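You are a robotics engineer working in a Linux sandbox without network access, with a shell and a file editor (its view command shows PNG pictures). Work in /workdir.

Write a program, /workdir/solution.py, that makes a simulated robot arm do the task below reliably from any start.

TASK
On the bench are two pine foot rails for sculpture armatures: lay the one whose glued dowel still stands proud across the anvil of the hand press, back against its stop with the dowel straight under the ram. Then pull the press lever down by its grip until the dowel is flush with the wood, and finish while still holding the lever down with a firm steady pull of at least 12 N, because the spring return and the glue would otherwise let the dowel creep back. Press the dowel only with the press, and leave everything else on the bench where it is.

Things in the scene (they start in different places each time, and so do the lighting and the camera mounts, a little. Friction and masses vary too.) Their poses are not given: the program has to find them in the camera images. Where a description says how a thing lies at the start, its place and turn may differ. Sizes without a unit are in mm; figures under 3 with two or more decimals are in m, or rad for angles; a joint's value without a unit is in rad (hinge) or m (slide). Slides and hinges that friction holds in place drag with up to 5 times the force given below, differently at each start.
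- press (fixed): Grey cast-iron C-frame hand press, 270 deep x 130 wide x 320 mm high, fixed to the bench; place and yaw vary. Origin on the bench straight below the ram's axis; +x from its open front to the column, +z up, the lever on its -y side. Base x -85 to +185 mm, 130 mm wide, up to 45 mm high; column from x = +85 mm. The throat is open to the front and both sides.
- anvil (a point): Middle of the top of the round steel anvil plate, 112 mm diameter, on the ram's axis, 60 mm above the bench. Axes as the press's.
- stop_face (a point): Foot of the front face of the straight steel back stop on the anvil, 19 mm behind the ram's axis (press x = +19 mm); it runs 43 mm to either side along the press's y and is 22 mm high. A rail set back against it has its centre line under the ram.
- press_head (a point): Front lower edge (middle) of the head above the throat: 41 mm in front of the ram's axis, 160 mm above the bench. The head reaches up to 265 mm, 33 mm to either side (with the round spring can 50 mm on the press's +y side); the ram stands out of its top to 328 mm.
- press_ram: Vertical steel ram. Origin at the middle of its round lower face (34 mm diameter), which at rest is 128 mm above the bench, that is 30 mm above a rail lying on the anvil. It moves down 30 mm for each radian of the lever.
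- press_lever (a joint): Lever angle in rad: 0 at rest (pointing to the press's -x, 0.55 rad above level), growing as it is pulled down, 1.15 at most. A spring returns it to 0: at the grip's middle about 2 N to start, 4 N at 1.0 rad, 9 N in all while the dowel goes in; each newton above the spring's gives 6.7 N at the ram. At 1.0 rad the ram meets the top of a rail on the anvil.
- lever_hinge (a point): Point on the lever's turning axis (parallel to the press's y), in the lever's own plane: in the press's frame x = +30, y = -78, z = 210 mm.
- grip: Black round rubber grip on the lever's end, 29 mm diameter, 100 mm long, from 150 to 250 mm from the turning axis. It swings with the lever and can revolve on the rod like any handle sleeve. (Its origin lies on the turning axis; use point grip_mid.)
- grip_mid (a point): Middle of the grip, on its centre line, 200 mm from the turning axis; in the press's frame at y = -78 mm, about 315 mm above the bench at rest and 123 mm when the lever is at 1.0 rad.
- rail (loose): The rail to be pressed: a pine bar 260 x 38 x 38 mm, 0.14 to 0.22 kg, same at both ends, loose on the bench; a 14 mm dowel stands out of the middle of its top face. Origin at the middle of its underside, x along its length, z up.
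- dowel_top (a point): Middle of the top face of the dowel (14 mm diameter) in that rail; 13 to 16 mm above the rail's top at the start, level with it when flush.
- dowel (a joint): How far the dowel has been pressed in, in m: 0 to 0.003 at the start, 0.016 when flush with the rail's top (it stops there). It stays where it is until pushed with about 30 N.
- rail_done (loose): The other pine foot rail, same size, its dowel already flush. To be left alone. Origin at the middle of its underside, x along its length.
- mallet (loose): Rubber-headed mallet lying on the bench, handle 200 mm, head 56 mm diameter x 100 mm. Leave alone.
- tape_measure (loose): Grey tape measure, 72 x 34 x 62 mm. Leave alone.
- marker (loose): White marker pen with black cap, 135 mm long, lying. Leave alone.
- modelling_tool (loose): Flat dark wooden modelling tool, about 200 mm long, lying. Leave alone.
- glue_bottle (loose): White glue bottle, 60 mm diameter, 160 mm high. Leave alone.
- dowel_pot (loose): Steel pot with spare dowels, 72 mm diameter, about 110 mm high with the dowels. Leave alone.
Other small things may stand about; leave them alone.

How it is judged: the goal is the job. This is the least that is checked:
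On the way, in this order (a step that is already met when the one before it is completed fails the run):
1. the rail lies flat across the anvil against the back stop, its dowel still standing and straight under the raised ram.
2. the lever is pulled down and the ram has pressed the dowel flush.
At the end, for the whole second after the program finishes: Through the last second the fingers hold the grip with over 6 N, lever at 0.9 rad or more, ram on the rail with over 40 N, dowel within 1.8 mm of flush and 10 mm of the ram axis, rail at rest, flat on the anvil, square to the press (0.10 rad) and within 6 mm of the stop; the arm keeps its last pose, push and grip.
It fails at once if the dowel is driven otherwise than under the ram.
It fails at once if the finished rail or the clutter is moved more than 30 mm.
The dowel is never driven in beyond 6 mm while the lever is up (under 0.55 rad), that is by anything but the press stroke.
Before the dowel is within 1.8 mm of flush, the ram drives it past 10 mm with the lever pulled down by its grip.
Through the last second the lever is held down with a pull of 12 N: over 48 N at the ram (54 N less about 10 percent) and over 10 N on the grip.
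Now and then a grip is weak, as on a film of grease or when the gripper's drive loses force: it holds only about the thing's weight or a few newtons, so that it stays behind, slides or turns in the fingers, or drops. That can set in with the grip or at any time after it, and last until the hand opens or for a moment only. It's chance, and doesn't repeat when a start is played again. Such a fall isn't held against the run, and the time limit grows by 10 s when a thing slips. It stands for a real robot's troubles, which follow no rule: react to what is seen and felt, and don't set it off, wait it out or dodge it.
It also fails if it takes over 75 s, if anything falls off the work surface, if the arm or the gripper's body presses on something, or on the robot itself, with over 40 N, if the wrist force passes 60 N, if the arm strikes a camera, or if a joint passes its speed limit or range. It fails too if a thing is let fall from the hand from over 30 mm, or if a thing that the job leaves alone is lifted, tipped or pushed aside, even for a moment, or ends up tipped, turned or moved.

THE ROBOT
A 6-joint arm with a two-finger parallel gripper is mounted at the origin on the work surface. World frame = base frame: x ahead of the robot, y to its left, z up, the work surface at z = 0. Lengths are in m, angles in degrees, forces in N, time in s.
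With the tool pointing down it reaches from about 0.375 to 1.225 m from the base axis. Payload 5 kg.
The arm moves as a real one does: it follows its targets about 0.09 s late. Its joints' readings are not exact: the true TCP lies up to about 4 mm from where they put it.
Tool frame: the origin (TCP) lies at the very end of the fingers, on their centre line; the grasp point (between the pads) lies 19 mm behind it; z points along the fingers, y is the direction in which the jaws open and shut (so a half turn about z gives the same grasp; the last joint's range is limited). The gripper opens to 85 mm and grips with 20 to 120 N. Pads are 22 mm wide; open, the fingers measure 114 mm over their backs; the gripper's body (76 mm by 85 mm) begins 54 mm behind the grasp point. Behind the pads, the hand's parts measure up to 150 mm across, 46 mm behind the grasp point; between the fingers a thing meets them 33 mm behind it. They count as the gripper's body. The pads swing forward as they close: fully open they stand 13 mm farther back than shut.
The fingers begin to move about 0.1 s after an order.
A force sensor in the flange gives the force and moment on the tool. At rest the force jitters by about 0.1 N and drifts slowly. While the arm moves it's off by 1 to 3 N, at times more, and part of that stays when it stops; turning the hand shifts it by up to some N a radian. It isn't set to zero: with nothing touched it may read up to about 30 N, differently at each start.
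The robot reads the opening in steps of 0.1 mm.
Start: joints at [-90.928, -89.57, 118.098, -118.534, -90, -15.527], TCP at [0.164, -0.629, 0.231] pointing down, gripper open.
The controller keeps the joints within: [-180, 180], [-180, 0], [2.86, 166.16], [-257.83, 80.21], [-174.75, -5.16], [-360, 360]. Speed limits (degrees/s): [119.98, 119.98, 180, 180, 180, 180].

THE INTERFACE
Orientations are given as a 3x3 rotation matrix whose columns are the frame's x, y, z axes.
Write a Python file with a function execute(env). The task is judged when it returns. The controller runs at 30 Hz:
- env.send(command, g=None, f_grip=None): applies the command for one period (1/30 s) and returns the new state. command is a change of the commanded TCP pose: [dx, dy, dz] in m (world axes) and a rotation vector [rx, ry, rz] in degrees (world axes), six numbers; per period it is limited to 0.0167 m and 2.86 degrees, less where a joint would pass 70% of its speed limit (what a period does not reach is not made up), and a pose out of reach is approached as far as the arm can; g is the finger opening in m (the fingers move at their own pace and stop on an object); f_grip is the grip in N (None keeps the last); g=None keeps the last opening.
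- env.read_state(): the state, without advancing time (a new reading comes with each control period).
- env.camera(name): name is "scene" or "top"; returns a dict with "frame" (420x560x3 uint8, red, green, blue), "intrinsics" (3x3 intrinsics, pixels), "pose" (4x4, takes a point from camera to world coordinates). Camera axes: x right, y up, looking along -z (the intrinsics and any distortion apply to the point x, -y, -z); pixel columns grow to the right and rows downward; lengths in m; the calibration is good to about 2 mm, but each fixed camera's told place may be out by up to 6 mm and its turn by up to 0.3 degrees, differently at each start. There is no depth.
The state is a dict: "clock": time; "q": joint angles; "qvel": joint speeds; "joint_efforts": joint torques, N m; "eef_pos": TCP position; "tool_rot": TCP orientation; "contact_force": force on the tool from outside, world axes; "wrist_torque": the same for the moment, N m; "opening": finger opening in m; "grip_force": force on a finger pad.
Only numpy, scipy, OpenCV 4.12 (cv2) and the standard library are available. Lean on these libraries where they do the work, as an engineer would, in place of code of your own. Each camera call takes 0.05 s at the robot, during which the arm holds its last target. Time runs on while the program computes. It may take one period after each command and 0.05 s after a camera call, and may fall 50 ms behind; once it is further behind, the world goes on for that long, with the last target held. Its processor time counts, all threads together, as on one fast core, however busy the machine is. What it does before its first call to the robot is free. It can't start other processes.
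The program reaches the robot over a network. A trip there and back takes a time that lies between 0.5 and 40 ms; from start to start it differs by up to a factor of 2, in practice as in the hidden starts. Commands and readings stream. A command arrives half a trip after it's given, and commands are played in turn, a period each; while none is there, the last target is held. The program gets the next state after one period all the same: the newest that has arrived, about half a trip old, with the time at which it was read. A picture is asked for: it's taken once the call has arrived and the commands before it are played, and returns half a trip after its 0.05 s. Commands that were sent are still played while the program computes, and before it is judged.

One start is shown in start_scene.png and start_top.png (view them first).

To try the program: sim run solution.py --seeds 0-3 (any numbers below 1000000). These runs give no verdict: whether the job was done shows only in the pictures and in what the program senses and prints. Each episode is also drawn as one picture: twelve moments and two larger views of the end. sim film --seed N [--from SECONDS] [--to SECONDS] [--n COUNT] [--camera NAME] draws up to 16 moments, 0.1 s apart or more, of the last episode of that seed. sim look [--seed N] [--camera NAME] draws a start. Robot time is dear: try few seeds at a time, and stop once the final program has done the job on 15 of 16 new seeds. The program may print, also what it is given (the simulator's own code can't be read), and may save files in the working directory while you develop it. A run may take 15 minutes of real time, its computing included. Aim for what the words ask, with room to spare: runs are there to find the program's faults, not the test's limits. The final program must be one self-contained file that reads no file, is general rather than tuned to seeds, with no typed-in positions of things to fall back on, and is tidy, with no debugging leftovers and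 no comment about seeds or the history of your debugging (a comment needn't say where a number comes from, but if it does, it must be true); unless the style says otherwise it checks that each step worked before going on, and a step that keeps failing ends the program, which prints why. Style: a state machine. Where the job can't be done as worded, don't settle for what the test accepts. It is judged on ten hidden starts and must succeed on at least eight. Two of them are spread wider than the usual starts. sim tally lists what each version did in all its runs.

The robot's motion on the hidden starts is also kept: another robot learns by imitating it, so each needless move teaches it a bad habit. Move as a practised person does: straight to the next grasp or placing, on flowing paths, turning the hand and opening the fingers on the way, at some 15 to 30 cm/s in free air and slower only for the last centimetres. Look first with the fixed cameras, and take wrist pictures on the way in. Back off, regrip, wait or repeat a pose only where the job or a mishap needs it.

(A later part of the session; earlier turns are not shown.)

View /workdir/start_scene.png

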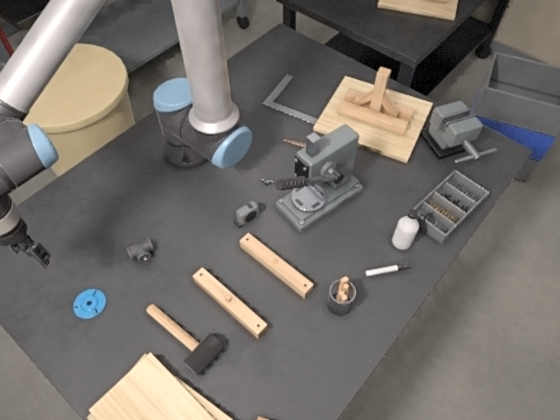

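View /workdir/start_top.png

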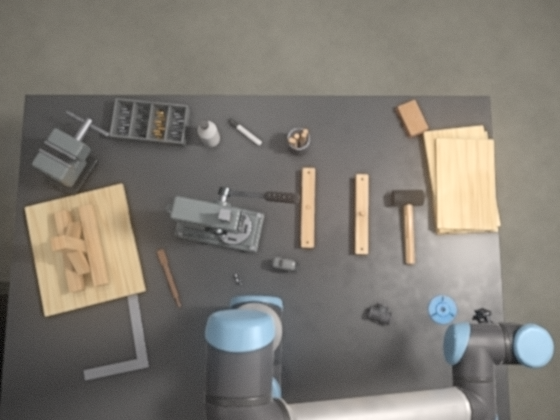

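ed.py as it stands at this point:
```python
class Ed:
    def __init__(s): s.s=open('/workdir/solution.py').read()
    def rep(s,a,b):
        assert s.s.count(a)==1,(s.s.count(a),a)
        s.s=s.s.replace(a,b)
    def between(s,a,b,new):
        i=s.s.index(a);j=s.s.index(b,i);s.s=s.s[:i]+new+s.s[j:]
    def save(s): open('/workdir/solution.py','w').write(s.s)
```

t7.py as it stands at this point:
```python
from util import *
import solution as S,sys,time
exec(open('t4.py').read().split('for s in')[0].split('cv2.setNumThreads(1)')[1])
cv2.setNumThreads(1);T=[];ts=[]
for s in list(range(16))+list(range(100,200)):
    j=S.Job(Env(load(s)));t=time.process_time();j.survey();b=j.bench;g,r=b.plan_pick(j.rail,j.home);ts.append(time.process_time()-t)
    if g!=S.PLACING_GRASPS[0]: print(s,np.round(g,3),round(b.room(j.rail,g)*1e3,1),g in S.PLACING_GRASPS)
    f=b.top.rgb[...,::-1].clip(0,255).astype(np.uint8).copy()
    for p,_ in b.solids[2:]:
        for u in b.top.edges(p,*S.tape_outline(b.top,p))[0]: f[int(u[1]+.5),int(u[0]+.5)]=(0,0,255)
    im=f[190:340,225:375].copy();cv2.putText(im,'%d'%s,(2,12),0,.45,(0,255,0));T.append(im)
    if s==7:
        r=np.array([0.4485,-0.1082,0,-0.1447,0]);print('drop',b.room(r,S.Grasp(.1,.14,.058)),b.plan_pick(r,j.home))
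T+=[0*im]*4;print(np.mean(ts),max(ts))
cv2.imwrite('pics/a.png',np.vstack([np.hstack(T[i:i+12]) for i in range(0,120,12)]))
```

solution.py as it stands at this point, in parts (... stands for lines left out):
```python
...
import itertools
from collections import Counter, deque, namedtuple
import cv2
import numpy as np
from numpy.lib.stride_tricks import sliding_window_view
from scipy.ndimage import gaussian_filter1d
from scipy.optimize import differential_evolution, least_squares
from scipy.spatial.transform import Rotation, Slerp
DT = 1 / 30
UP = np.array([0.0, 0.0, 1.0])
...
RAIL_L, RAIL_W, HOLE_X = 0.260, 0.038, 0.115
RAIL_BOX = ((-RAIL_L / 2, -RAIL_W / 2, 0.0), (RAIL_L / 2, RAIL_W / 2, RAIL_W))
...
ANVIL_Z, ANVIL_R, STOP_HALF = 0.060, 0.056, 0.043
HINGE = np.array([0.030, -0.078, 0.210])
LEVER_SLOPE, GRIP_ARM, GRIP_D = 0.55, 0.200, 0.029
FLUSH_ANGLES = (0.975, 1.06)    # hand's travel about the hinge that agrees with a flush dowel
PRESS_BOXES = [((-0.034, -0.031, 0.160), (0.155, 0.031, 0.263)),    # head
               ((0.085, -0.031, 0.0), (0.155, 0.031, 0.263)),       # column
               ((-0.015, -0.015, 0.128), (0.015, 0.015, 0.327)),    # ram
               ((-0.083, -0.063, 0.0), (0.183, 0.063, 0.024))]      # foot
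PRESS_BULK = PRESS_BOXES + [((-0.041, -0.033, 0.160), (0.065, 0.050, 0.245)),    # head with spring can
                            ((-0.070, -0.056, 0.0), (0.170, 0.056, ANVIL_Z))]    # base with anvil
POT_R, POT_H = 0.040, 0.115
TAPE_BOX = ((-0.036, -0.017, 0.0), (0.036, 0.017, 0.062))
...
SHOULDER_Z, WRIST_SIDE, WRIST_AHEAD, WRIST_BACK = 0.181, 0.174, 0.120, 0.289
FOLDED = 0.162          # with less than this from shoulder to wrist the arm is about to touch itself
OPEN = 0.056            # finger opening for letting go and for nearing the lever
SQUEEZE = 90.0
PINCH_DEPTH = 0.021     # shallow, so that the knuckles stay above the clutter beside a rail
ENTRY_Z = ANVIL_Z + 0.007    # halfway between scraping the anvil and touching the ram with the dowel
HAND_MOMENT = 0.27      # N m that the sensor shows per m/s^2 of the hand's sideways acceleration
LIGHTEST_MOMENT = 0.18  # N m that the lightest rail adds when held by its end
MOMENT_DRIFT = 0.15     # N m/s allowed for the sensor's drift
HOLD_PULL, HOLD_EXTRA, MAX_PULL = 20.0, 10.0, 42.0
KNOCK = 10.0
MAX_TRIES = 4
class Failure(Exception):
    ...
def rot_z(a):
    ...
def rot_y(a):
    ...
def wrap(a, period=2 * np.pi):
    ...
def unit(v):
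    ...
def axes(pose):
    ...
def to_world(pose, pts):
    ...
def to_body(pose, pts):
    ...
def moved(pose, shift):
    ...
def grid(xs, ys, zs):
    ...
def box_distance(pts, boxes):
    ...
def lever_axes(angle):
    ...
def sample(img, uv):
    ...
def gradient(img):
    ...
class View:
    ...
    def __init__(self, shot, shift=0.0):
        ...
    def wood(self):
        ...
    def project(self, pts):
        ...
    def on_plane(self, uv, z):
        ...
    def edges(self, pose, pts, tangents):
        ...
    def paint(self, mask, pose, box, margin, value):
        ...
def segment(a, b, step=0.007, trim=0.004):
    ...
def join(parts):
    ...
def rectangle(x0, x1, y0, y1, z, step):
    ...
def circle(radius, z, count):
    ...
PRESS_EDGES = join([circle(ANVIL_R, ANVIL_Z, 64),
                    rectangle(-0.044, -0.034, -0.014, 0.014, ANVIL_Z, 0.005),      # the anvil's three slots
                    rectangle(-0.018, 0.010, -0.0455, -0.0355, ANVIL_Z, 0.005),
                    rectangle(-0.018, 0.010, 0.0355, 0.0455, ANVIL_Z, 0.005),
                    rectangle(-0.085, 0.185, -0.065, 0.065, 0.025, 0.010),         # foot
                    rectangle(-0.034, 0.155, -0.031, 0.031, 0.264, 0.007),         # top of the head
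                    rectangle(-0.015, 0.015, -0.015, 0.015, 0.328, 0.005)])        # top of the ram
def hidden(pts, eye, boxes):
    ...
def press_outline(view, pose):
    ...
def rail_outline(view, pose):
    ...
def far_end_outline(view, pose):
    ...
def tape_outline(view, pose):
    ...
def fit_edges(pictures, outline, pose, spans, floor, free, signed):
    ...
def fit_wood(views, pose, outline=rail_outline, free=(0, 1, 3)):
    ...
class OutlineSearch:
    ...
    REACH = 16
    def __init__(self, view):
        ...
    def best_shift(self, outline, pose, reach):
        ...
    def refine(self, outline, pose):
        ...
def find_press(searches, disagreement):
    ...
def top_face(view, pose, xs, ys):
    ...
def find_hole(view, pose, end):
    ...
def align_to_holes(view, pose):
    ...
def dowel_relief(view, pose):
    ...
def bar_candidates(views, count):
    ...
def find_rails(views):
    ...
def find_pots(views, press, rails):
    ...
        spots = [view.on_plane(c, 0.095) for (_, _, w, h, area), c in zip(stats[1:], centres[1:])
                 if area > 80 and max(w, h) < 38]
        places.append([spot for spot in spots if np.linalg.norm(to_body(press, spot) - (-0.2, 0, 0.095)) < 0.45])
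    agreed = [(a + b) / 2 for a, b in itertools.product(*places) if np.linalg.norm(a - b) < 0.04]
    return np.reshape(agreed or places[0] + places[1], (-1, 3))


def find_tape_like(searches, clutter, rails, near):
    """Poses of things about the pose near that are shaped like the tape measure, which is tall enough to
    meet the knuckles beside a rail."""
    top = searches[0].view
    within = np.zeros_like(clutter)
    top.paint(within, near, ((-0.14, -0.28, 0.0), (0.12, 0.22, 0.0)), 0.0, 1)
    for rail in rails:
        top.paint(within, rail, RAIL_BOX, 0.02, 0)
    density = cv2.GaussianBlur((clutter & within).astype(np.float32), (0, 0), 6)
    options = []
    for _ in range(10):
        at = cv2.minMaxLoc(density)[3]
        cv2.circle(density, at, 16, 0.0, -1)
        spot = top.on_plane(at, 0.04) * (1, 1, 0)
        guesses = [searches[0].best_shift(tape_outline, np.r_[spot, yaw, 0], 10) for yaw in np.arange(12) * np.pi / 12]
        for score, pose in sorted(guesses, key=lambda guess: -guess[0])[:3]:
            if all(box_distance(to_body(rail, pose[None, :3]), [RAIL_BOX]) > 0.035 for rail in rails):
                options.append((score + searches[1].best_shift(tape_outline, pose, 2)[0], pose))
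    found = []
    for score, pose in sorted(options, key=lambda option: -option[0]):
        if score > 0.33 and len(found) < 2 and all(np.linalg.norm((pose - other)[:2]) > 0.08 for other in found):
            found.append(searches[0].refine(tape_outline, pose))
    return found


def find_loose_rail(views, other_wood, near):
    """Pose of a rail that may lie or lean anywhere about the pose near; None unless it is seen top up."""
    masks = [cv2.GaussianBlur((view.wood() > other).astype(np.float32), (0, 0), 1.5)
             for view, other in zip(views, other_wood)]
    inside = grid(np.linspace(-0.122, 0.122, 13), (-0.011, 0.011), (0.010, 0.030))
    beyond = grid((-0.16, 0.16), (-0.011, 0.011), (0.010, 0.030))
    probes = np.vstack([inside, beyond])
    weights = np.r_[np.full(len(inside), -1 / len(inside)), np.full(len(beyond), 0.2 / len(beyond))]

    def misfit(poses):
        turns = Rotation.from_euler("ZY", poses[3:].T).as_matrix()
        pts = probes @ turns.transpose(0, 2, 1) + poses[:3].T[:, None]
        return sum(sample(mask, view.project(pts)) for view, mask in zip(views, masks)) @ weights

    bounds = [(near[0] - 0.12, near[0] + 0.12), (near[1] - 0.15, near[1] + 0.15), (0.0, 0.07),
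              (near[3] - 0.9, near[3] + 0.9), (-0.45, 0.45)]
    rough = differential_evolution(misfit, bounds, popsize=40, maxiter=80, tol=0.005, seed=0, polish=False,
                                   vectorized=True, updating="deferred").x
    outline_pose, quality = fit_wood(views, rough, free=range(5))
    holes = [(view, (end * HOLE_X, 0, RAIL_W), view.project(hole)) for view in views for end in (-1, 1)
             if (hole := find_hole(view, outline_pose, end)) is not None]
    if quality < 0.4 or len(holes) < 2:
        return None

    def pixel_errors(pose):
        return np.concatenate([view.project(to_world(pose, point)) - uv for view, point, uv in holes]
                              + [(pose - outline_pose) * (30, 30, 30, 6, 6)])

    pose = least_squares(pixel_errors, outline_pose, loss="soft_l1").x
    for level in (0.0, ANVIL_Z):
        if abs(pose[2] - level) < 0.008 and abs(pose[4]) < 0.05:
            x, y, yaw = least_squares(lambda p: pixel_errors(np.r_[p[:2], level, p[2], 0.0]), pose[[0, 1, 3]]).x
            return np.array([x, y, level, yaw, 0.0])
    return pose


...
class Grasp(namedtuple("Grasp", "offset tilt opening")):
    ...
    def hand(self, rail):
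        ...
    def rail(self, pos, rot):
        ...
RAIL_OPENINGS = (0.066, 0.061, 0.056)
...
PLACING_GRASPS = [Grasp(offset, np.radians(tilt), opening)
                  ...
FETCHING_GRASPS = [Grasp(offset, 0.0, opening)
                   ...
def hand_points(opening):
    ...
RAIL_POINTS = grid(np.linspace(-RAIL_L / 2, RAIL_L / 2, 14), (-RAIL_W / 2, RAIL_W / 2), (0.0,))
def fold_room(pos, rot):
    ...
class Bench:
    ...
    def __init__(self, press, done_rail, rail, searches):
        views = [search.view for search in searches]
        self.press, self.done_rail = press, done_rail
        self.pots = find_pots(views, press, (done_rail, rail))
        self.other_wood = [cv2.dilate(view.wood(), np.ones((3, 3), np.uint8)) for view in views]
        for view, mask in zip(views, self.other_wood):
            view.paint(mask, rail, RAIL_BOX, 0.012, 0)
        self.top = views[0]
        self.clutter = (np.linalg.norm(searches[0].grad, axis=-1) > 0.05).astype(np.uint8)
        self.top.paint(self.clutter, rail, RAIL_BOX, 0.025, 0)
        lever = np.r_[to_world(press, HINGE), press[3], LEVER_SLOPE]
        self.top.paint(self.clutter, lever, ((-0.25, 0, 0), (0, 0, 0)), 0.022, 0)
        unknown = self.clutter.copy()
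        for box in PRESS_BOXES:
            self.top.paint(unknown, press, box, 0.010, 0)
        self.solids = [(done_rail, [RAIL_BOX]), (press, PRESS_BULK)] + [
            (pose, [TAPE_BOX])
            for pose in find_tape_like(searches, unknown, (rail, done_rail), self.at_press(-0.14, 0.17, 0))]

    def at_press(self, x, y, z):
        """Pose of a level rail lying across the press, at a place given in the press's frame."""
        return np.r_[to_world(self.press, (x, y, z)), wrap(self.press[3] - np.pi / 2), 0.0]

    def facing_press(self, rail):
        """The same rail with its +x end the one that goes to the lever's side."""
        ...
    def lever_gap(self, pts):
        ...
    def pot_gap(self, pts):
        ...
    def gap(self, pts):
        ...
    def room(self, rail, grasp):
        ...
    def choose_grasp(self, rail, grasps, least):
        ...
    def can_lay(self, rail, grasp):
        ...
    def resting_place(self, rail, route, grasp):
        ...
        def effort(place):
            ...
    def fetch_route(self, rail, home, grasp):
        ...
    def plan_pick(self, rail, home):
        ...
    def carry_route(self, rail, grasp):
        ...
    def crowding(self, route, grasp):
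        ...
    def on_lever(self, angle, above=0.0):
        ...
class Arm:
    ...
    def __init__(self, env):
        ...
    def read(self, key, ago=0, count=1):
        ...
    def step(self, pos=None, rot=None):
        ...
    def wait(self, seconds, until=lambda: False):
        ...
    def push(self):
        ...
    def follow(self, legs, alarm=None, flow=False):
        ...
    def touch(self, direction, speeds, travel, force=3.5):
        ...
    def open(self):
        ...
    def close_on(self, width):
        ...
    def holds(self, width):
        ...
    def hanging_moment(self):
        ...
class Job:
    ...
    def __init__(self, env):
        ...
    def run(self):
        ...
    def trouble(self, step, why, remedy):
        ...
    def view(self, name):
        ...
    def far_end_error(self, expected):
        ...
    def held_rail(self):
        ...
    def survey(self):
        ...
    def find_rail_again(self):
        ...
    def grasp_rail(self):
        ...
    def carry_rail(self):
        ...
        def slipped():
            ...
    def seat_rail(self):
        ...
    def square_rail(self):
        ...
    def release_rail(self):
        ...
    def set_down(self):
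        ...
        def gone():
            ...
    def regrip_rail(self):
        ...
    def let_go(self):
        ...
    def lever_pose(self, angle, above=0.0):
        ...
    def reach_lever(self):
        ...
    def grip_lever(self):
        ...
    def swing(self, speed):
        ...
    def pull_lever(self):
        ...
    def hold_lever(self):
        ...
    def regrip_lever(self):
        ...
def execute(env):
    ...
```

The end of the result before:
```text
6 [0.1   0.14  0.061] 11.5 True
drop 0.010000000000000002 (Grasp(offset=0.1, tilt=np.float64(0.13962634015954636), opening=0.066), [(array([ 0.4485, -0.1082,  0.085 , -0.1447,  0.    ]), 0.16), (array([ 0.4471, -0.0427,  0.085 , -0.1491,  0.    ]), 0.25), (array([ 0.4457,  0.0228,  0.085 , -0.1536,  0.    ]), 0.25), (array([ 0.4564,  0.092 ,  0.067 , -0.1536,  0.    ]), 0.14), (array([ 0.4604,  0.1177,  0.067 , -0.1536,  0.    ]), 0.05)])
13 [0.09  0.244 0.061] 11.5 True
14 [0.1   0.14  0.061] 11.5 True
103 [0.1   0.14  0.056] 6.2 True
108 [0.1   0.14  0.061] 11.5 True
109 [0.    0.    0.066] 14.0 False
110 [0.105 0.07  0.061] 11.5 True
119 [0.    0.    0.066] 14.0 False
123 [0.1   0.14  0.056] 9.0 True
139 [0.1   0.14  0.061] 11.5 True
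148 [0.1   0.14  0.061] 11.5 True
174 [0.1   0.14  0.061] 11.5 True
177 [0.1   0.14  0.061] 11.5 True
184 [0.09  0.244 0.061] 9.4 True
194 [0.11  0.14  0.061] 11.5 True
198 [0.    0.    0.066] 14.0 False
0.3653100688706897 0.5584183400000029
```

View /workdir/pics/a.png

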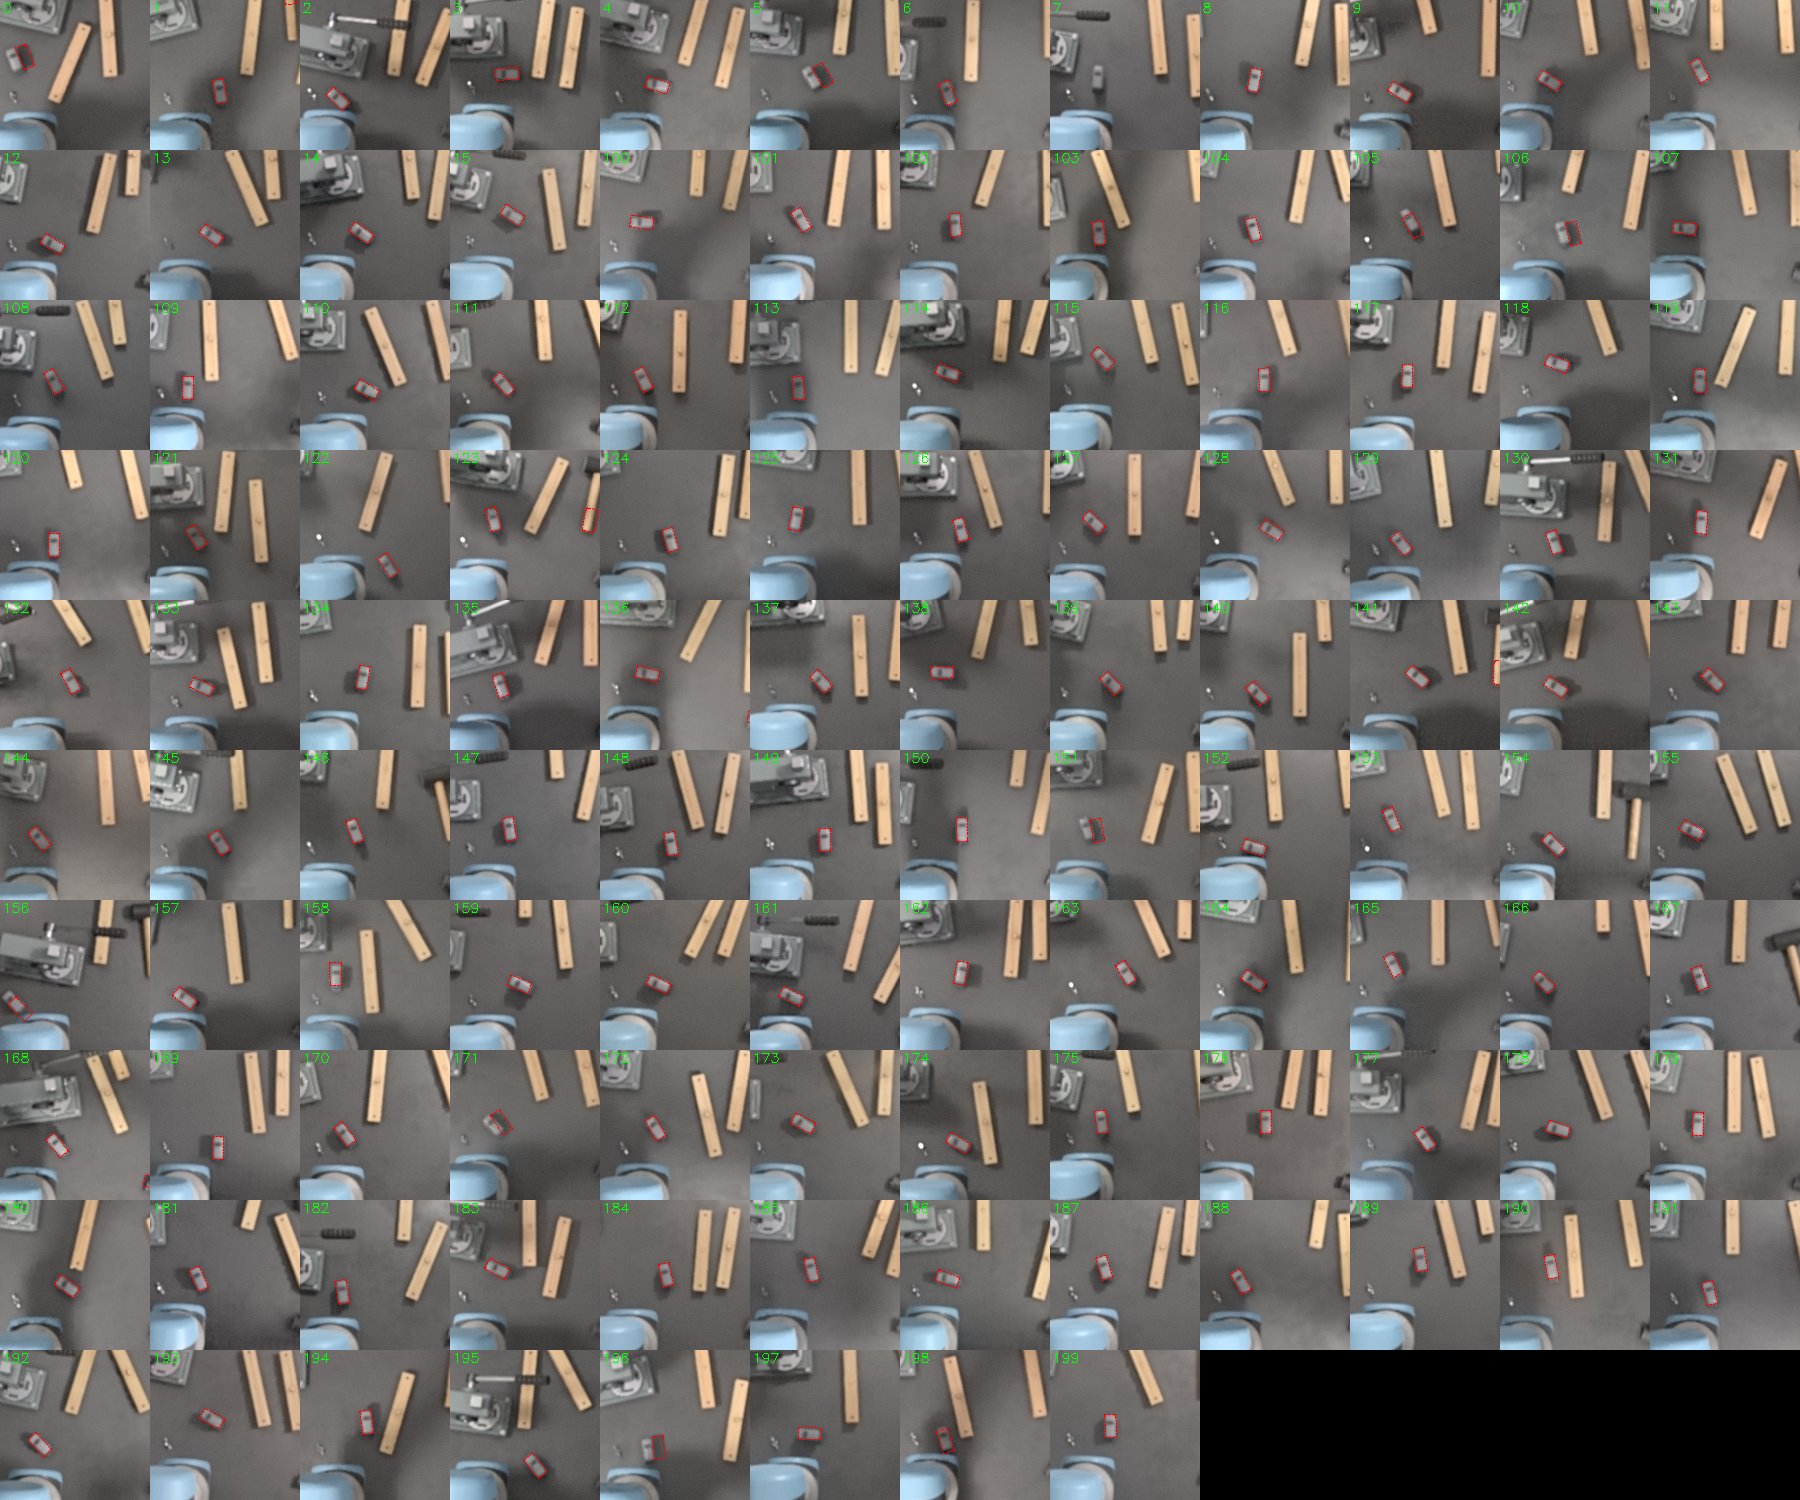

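```bash
cd /workdir; python3 - <<'E'
from ed import Ed
e=Ed()
e.between("def find_tape_like","def find_loose_rail",'''def find_tape_like(searches, press, near):
    """Poses of grey things about the pose near that are shaped like the tape measure, which is tall enough
    to meet the knuckles beside a rail."""
    top = searches[0].view
    within = np.zeros(top.grey.shape, np.uint8)
    top.paint(within, near, ((-0.14, -0.28, 0.0), (0.12, 0.22, 0.0)), 0.0, 1)
    for box in PRESS_BOXES:
        top.paint(within, press, box, 0.01, 0)
    within[cv2.dilate((np.abs(top.warmth - np.median(top.warmth)) > 30).astype(np.uint8), np.ones((7, 7))) > 0] = 0
    light = np.log(cv2.GaussianBlur(top.grey, (0, 0), 1) + 20)
    raised = np.minimum(cv2.morphologyEx(light, cv2.MORPH_TOPHAT, np.ones((21, 21), np.uint8)), 0.3)
    blobs = cv2.GaussianBlur(raised * within, (0, 0), 4)
    options = []
    for _ in range(10):
        at = cv2.minMaxLoc(blobs)[3]
        cv2.circle(blobs, at, 12, 0.0, -1)
        spot = top.on_plane(at, 0.05) * (1, 1, 0)
        guesses = [searches[0].best_shift(tape_outline, np.r_[spot, yaw, 0], 5) for yaw in np.arange(16) * np.pi / 16]
        options += [(score + searches[1].best_shift(tape_outline, pose, 1)[0], pose)
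                    for score, pose in sorted(guesses, key=lambda guess: -guess[0])[:3]]
    found = []
    for score, pose in sorted(options, key=lambda option: -option[0]):
        on_grey = sample(within, top.project(to_world(pose, grid((-0.02, 0.02), (0,), (0.05,))))).all()
        if score > 0.3 and on_grey and all(np.linalg.norm((pose - other)[:2]) > 0.08 for other in found):
            found.append(searches[0].refine(tape_outline, pose))
    return found


''')
e.between("        unknown = self.clutter.copy()","    def at_press",'''        self.solids = [(done_rail, [RAIL_BOX]), (press, PRESS_BULK)]
        self.solids += [(pose, [TAPE_BOX]) for pose in find_tape_like(searches, press, self.at_press(-0.14, 0.17, 0))]

''')
e.save()
E
python3 t7.py
```

View /workdir/pics/a.png

```text
0 [0.    0.    0.061] 11.5 False
6 [0.1   0.14  0.061] 11.5 True
drop -0.0071478437453984175 (Grasp(offset=0.0, tilt=0.0, opening=0.066), [(array([ 0.4485, -0.1082,  0.075 , -0.1447,  0.    ]), 0.16), (array([ 0.4561, -0.3353,  0.075 ,  0.0591,  0.    ]), 0.25), (array([ 0.4561, -0.3353,  0.004 ,  0.0591,  0.    ]), 0.1)])
13 [0.09  0.244 0.061] 11.5 True
14 [0.1   0.14  0.061] 11.5 True
103 [0.1   0.14  0.056] 6.1 True
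108 [0.1   0.14  0.061] 11.5 True
109 [0.    0.    0.066] 14.0 False
110 [0.11  0.14  0.061] 11.5 True
119 [0.    0.    0.066] 14.0 False
123 [0.105 0.489 0.056] 7.5 True
139 [0.1   0.14  0.061] 11.5 True
148 [0.1   0.14  0.061] 11.5 True
163 [0.    0.    0.066] 14.0 False
174 [0.1   0.14  0.061] 11.5 True
176 [0.    0.    0.066] 14.0 False
177 [0.1   0.14  0.061] 11.5 True
179 [0.    0.    0.061] 11.5 False
183 [0.    0.    0.066] 14.0 False
184 [0.09  0.244 0.061] 9.4 True
185 [0.    0.    0.066] 14.0 False
193 [0.105 0.489 0.056] 6.2 True
194 [0.11  0.14  0.061] 11.5 True
198 [0.    0.    0.066] 14.0 False
0.3820294997931035 0.617066034000004
```

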